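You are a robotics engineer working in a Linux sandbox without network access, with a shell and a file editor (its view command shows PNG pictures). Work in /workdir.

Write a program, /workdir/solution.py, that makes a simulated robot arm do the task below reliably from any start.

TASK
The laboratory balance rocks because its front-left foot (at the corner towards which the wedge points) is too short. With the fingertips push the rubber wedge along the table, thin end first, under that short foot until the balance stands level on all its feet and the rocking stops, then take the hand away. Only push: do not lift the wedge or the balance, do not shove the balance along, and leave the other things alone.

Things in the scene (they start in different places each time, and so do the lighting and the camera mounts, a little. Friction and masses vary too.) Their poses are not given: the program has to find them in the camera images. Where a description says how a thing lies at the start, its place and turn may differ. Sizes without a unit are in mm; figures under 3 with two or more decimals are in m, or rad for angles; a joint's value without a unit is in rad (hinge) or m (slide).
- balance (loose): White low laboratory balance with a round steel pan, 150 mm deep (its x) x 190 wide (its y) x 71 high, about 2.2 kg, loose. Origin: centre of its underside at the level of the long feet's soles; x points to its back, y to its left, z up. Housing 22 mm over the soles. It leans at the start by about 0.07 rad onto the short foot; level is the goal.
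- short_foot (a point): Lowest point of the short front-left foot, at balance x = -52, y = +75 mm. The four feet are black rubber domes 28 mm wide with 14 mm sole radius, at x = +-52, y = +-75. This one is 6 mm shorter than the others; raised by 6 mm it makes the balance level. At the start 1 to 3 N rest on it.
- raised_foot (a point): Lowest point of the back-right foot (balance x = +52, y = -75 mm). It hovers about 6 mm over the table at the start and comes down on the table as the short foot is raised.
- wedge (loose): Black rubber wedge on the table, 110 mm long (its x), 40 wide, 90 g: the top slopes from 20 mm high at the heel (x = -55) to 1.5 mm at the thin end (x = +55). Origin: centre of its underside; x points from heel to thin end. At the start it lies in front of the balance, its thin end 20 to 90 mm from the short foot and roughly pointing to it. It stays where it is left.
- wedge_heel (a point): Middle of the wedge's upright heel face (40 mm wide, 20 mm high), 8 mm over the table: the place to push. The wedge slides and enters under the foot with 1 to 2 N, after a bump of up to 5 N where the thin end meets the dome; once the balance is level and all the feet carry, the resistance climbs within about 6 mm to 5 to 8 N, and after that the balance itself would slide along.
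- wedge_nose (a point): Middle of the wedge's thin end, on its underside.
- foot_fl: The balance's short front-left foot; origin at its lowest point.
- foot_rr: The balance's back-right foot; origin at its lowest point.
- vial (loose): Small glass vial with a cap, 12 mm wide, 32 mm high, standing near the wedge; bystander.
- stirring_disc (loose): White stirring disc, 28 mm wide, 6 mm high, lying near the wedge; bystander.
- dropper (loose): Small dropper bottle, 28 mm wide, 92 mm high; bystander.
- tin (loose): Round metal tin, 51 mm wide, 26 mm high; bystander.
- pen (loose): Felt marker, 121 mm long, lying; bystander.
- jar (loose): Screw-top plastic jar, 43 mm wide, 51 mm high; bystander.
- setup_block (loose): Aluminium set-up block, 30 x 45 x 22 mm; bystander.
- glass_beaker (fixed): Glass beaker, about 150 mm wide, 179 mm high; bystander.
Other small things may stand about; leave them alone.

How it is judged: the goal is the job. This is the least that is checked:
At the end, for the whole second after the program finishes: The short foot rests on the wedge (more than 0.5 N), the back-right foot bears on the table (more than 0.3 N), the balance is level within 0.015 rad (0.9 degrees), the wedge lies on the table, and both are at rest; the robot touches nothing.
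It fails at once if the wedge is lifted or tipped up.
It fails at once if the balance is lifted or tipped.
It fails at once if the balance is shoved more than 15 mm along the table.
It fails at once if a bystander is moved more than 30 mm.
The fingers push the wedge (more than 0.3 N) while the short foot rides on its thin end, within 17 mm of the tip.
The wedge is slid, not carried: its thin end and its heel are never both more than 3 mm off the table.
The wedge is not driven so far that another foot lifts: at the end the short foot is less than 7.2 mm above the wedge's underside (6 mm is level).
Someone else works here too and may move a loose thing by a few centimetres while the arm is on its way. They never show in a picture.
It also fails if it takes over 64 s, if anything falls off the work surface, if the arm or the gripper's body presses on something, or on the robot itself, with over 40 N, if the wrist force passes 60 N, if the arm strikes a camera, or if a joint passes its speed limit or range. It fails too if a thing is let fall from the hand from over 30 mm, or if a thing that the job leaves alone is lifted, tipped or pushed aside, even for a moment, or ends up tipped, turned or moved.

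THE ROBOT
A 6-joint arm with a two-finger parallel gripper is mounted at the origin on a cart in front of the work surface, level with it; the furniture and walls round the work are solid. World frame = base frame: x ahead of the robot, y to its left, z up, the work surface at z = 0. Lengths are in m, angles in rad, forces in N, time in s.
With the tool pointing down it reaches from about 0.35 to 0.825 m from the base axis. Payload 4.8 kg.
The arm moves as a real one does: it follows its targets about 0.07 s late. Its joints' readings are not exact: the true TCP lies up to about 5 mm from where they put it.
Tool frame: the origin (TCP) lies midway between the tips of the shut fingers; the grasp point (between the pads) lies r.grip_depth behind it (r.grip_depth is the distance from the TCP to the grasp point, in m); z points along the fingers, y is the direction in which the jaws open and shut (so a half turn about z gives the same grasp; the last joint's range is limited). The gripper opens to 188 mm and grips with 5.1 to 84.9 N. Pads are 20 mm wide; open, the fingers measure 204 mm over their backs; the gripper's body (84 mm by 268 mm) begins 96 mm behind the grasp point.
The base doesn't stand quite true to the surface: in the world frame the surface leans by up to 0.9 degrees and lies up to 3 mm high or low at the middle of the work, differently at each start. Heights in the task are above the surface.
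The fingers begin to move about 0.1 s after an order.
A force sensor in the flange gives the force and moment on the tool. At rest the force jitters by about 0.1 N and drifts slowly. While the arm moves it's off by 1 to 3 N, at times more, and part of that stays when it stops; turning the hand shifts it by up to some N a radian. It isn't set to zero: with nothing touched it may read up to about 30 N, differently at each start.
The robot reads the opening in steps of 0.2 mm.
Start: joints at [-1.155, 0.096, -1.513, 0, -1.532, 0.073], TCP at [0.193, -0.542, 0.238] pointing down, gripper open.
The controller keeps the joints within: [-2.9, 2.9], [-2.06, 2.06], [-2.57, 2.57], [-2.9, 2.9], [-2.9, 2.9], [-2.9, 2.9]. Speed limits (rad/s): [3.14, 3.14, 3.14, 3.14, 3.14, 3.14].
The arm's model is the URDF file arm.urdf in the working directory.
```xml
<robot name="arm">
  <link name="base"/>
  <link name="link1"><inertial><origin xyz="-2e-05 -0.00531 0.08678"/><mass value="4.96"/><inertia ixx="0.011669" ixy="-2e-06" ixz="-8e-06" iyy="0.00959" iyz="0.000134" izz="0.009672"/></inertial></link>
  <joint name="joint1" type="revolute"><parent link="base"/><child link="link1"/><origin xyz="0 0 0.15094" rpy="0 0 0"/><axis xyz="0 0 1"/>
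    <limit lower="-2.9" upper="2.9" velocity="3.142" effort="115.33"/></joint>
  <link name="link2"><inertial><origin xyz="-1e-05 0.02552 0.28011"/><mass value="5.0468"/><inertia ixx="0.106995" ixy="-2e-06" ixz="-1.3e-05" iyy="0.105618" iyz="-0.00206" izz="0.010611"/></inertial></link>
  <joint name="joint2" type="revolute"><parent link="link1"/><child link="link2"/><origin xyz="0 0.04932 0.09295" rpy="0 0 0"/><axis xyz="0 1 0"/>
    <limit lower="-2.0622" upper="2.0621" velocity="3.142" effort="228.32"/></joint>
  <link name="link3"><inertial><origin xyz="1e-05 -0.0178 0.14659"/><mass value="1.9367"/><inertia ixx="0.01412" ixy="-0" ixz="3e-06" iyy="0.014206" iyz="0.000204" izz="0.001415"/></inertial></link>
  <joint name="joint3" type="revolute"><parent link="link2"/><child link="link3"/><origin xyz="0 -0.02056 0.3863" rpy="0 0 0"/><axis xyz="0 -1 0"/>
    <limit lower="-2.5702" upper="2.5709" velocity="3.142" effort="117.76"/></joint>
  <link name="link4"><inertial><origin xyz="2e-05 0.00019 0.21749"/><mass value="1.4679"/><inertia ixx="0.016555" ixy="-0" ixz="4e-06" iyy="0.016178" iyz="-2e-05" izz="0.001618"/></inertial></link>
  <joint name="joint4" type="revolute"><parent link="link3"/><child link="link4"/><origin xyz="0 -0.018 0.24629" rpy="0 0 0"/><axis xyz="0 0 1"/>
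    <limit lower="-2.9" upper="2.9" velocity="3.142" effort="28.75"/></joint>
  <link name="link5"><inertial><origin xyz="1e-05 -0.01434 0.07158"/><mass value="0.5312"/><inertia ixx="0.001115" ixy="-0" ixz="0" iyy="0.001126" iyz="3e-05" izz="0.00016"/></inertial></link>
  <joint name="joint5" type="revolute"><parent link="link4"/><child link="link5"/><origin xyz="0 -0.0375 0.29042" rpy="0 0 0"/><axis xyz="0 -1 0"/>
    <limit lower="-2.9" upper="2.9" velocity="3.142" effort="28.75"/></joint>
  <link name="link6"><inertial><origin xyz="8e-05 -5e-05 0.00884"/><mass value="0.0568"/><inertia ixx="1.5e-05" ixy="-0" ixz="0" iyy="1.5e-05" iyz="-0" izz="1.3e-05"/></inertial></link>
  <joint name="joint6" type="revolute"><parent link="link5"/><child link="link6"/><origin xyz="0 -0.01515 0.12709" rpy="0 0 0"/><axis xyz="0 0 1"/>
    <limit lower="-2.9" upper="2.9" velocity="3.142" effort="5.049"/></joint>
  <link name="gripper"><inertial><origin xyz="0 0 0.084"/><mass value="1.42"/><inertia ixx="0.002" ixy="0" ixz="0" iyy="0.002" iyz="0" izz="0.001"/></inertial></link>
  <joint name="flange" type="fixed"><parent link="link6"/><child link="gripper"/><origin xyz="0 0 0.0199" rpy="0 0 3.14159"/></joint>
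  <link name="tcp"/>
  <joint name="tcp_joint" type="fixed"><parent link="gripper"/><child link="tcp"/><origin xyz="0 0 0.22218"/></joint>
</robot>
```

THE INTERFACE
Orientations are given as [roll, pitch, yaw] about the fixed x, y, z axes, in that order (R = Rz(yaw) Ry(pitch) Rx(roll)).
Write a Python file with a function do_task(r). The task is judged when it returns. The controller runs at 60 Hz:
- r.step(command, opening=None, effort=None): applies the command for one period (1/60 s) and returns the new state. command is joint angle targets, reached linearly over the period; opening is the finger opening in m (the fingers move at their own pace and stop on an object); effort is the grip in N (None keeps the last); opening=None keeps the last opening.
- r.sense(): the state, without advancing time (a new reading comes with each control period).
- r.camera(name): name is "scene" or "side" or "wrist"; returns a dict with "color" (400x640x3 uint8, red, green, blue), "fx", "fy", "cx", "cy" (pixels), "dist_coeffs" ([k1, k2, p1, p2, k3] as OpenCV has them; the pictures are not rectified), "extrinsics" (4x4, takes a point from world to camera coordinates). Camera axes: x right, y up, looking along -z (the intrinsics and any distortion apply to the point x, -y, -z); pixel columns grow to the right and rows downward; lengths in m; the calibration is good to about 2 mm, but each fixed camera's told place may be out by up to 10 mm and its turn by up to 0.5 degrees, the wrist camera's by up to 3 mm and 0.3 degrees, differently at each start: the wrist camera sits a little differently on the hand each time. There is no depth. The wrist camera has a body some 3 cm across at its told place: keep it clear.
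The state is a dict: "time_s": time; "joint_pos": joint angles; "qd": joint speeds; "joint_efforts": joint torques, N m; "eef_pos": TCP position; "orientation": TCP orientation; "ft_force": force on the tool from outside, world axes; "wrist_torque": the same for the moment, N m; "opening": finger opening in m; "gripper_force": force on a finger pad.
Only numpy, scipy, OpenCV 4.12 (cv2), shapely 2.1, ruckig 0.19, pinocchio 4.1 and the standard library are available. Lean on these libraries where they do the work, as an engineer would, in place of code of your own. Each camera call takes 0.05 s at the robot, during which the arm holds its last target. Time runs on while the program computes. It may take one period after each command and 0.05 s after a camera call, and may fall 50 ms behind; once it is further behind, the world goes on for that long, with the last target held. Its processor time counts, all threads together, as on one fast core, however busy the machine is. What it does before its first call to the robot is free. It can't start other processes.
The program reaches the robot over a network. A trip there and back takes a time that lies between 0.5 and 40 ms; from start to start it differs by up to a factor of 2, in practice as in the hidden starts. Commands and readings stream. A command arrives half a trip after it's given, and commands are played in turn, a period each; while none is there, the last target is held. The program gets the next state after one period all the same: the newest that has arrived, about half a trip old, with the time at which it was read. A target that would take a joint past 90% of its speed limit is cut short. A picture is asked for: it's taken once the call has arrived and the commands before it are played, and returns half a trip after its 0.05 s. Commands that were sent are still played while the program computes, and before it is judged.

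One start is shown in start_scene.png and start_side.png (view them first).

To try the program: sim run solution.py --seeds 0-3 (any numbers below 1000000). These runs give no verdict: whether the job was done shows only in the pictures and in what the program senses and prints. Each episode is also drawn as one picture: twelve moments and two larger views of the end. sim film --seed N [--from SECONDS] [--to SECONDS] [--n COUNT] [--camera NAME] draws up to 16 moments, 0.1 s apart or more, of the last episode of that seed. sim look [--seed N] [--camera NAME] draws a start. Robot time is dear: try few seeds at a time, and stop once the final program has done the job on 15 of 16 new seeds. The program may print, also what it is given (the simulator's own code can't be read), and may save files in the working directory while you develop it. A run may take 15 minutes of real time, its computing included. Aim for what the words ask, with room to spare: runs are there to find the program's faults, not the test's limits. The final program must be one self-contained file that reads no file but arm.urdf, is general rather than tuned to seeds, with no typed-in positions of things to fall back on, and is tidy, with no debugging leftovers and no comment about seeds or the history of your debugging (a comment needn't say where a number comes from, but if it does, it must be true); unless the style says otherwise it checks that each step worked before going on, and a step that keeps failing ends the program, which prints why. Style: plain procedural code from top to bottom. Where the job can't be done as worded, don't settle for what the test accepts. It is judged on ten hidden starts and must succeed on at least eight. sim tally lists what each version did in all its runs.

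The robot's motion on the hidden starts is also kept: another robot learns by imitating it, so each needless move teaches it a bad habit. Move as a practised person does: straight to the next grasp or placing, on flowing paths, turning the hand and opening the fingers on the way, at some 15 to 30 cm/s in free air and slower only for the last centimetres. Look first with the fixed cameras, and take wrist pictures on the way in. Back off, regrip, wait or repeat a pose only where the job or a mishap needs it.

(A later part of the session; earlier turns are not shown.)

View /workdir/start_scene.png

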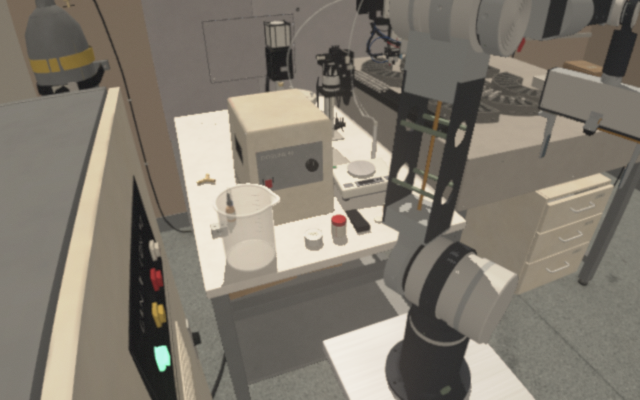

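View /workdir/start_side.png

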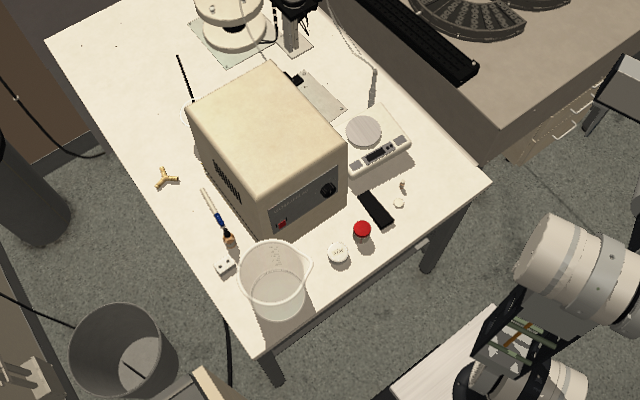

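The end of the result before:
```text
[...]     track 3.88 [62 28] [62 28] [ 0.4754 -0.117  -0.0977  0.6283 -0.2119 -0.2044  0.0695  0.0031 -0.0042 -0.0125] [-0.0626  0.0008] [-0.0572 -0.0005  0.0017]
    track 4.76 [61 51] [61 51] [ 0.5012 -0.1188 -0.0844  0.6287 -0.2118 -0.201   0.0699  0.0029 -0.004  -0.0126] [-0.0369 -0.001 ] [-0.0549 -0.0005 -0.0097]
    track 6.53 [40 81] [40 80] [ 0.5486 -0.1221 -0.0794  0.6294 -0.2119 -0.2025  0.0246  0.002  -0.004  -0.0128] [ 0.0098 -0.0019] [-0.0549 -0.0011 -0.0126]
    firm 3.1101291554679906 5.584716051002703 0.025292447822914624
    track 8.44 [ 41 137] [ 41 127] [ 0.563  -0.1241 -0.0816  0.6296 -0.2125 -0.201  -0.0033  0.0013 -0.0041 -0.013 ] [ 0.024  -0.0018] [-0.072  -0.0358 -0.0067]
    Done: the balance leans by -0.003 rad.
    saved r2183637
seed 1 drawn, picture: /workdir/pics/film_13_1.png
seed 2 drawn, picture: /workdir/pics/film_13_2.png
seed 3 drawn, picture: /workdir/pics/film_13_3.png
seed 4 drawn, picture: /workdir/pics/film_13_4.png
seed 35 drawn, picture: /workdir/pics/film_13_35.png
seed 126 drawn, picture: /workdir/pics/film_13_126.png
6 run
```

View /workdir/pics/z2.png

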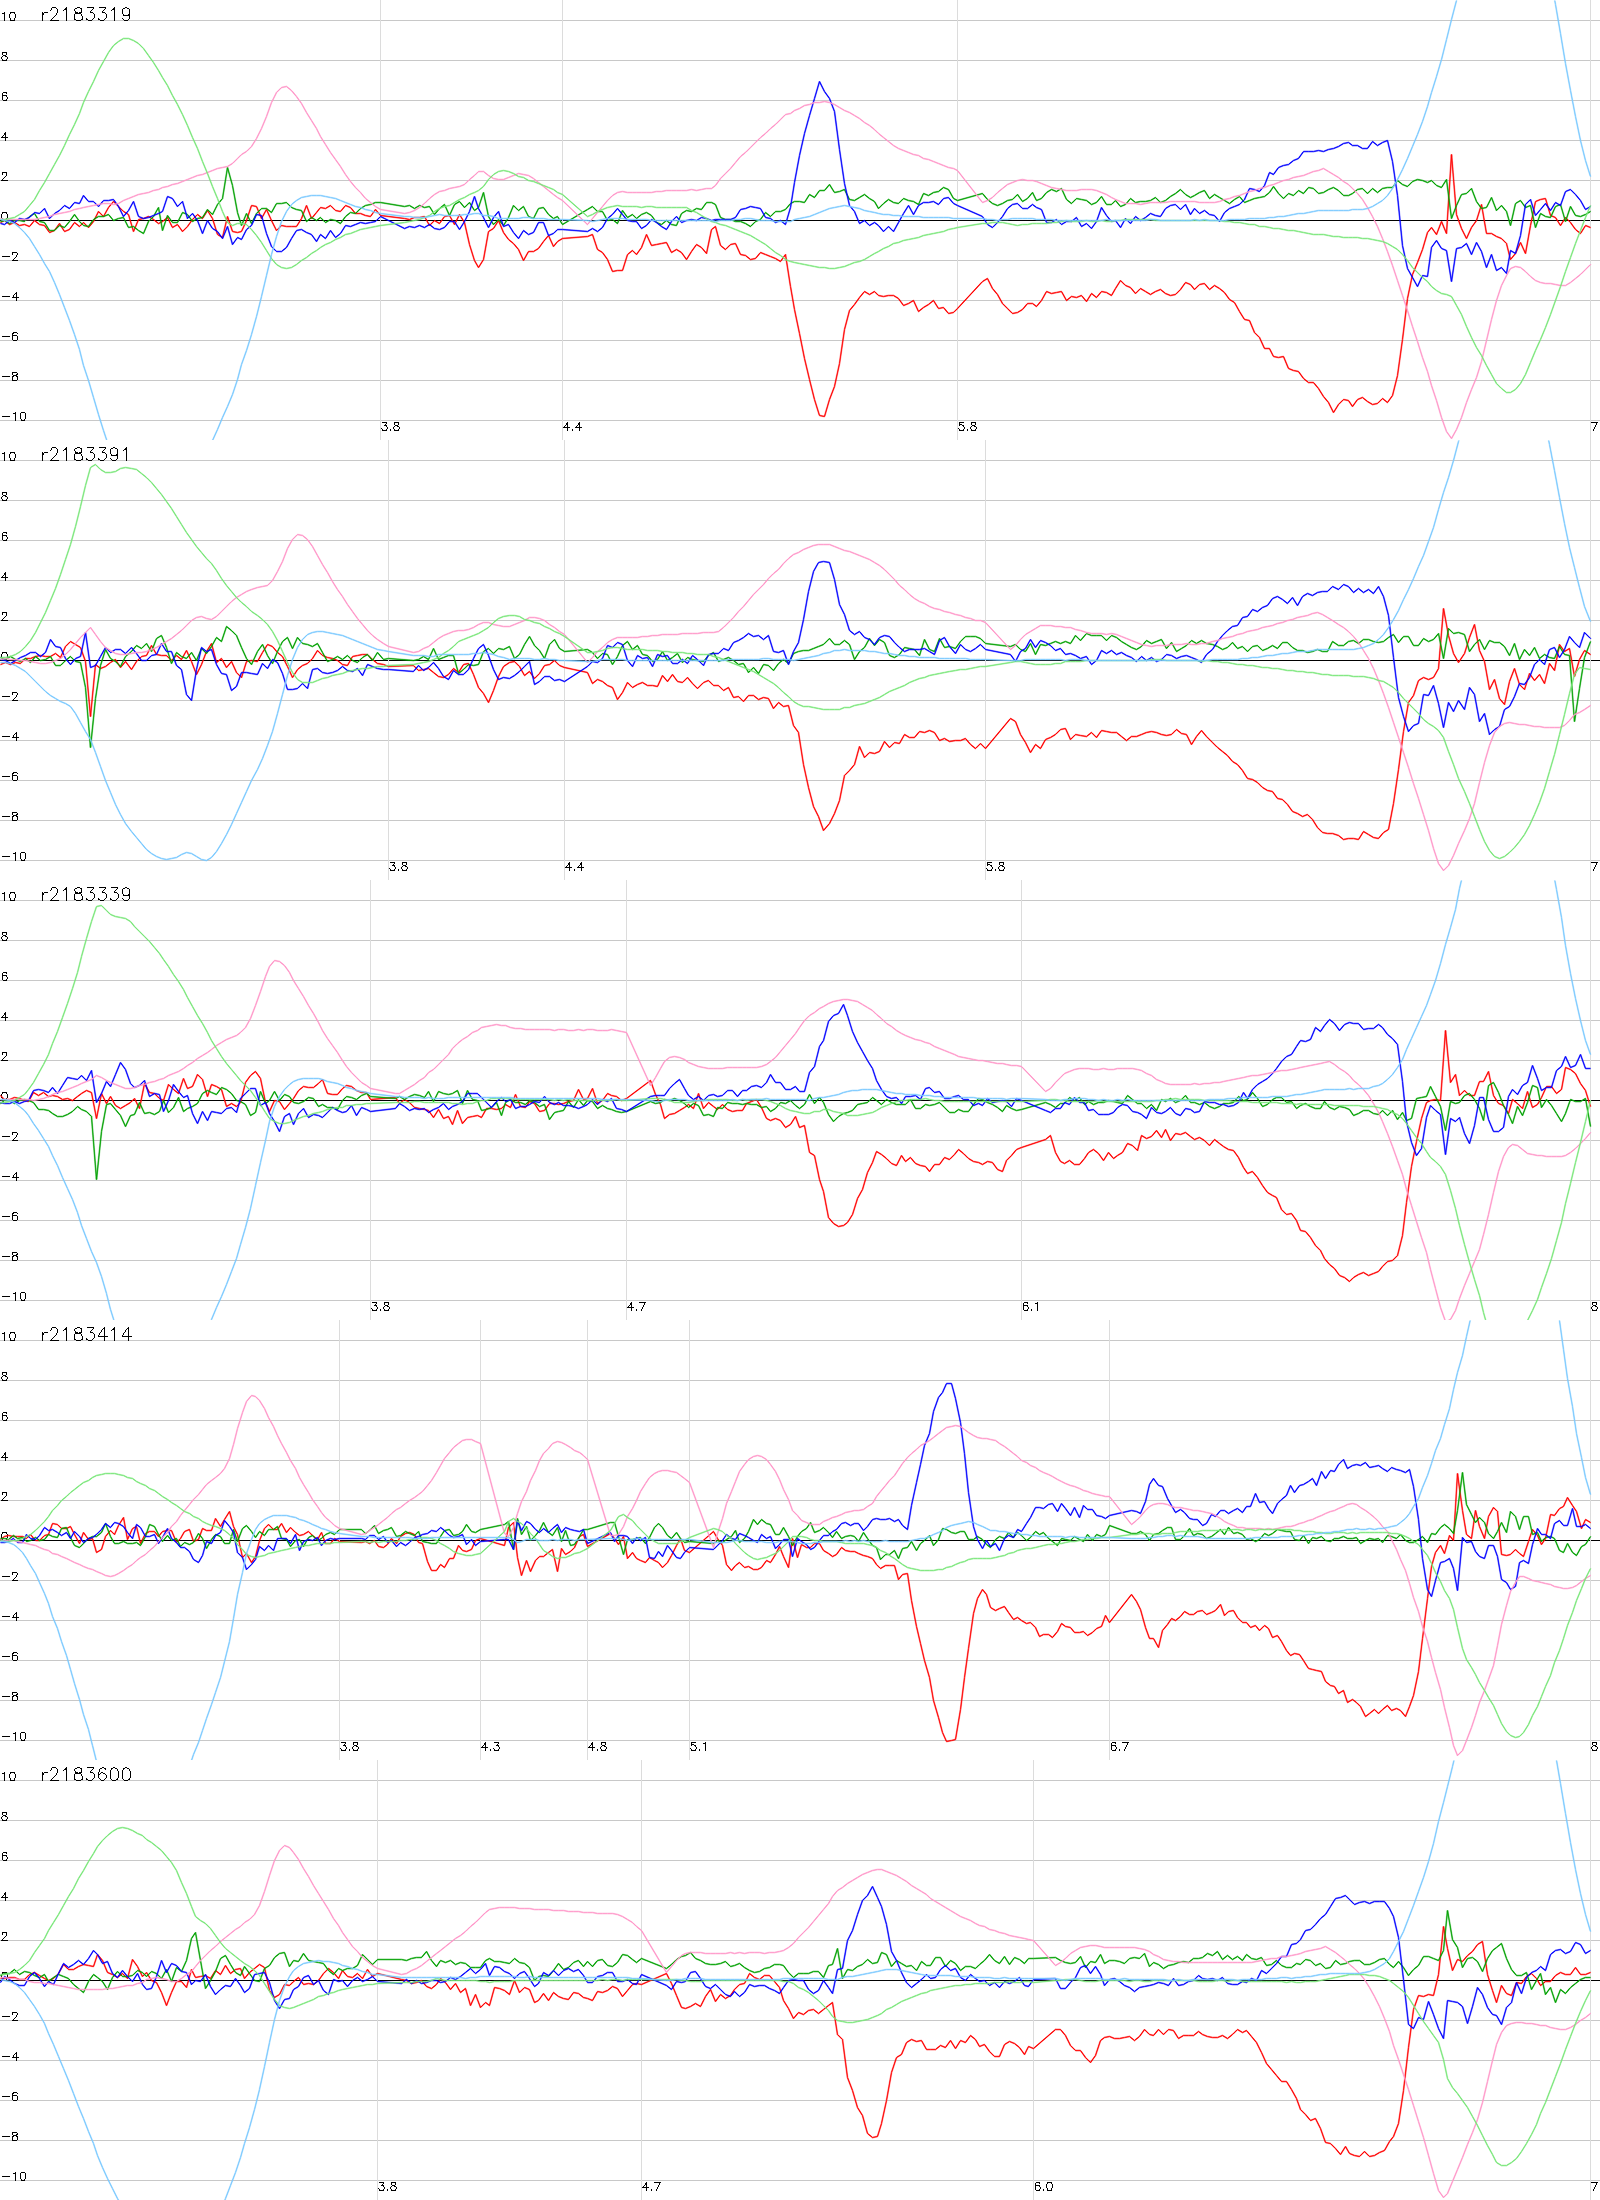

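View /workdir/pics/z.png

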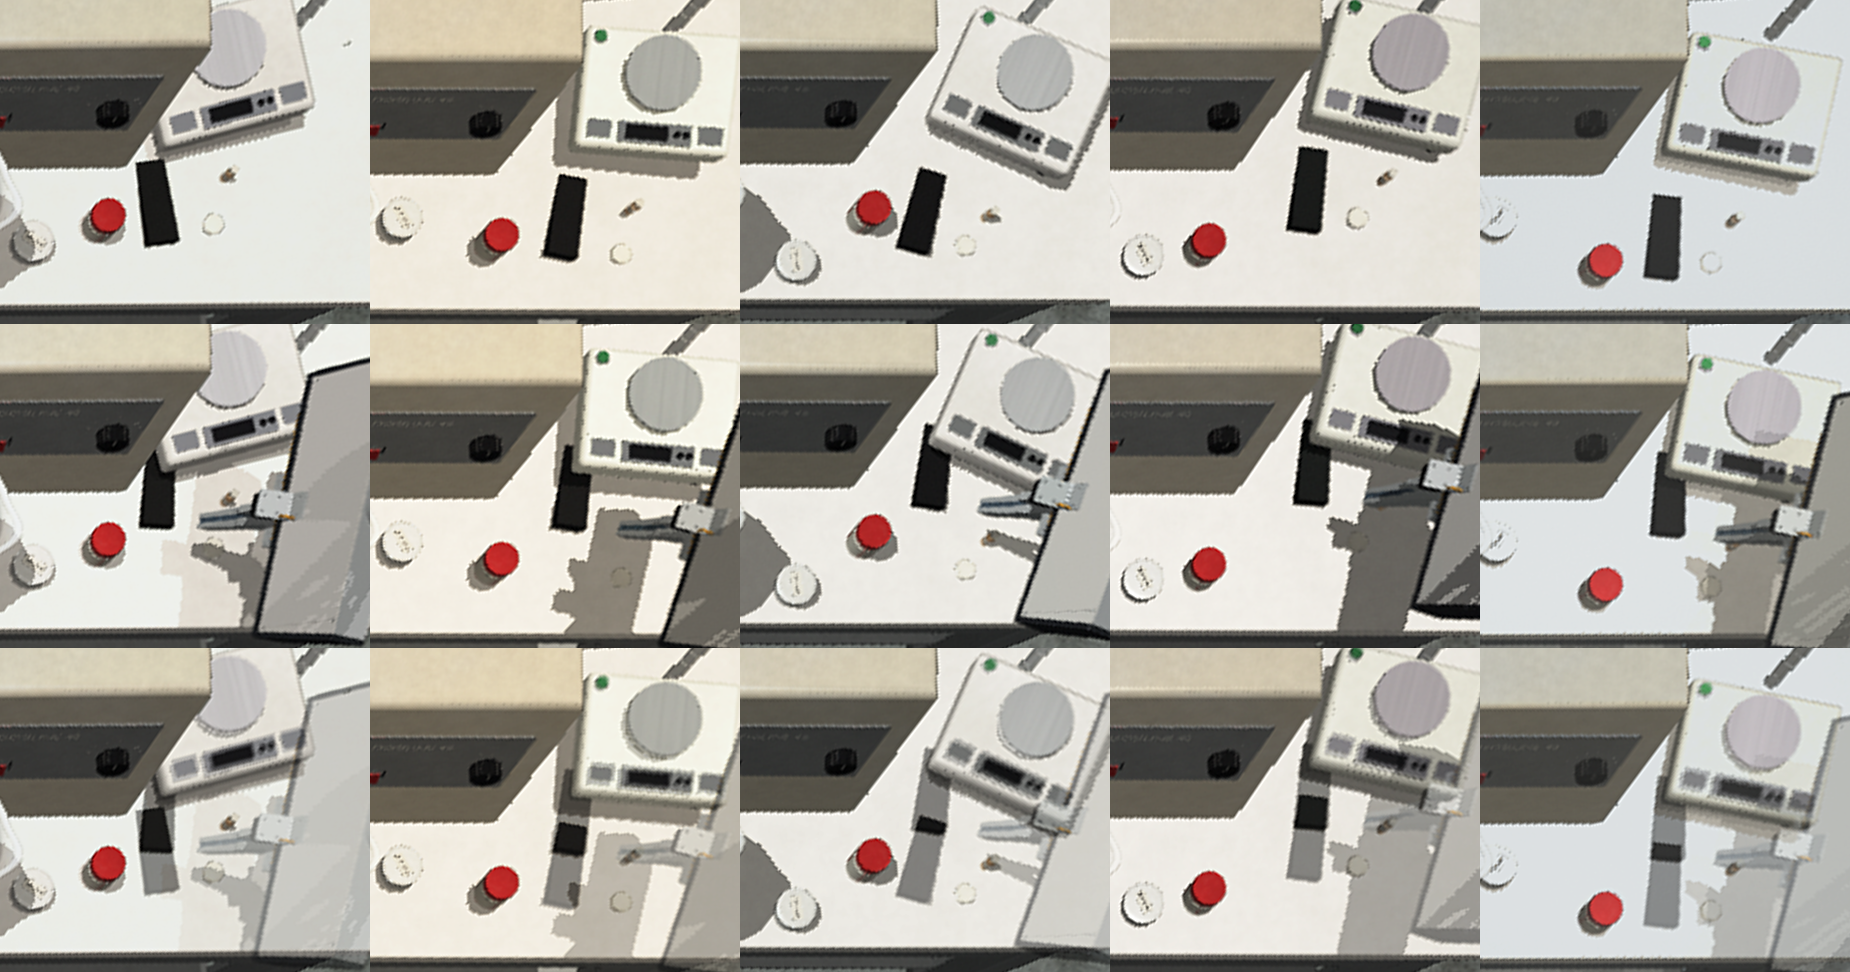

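```bash
cd /workdir; cat > dev/diff.py <<'E'
import sys,pickle,cv2,numpy as np
T=[]
for n in sys.argv[1:]:
    P,L=pickle.load(open(n,'rb'))
    if P[-1]['name']!='side':continue
    a,b=[cv2.cvtColor(c['color'],cv2.COLOR_RGB2GRAY)[70:350,110:490] for c in (P[0],P[-1])];T.append(np.dstack([b,b,a]))
while len(T)%5:T.append(T[0]*0)
cv2.imwrite('pics/z.png',np.vstack([np.hstack(T[i:i+5]) for i in range(0,len(T),5)]))
E
python3 dev/diff.py data/r*.pkl; sim film --seed 2 --from 5.6 --to 8.4 --n 12 --camera wrist
```

View /workdir/pics/z.png

```text
picture: /workdir/pics/part_0_2.png
```

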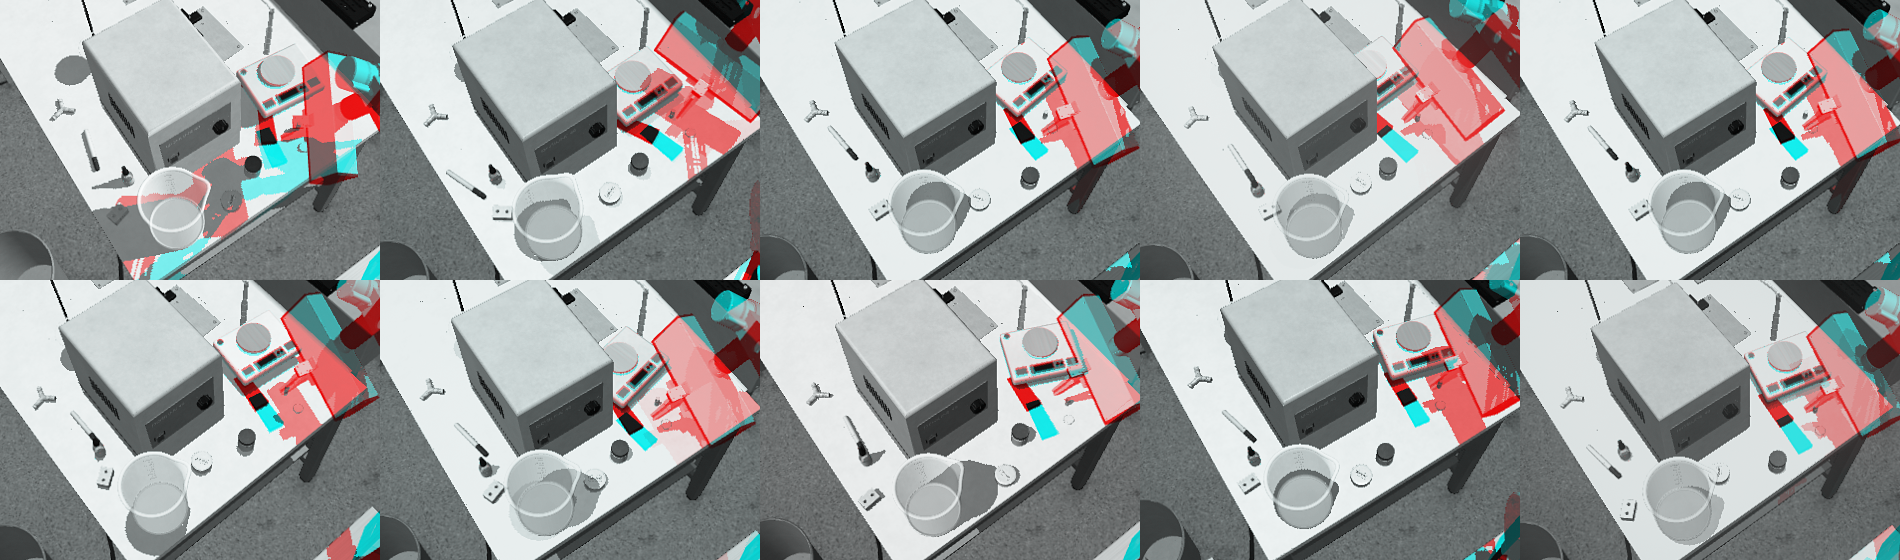

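View /workdir/pics/part_0_2.png

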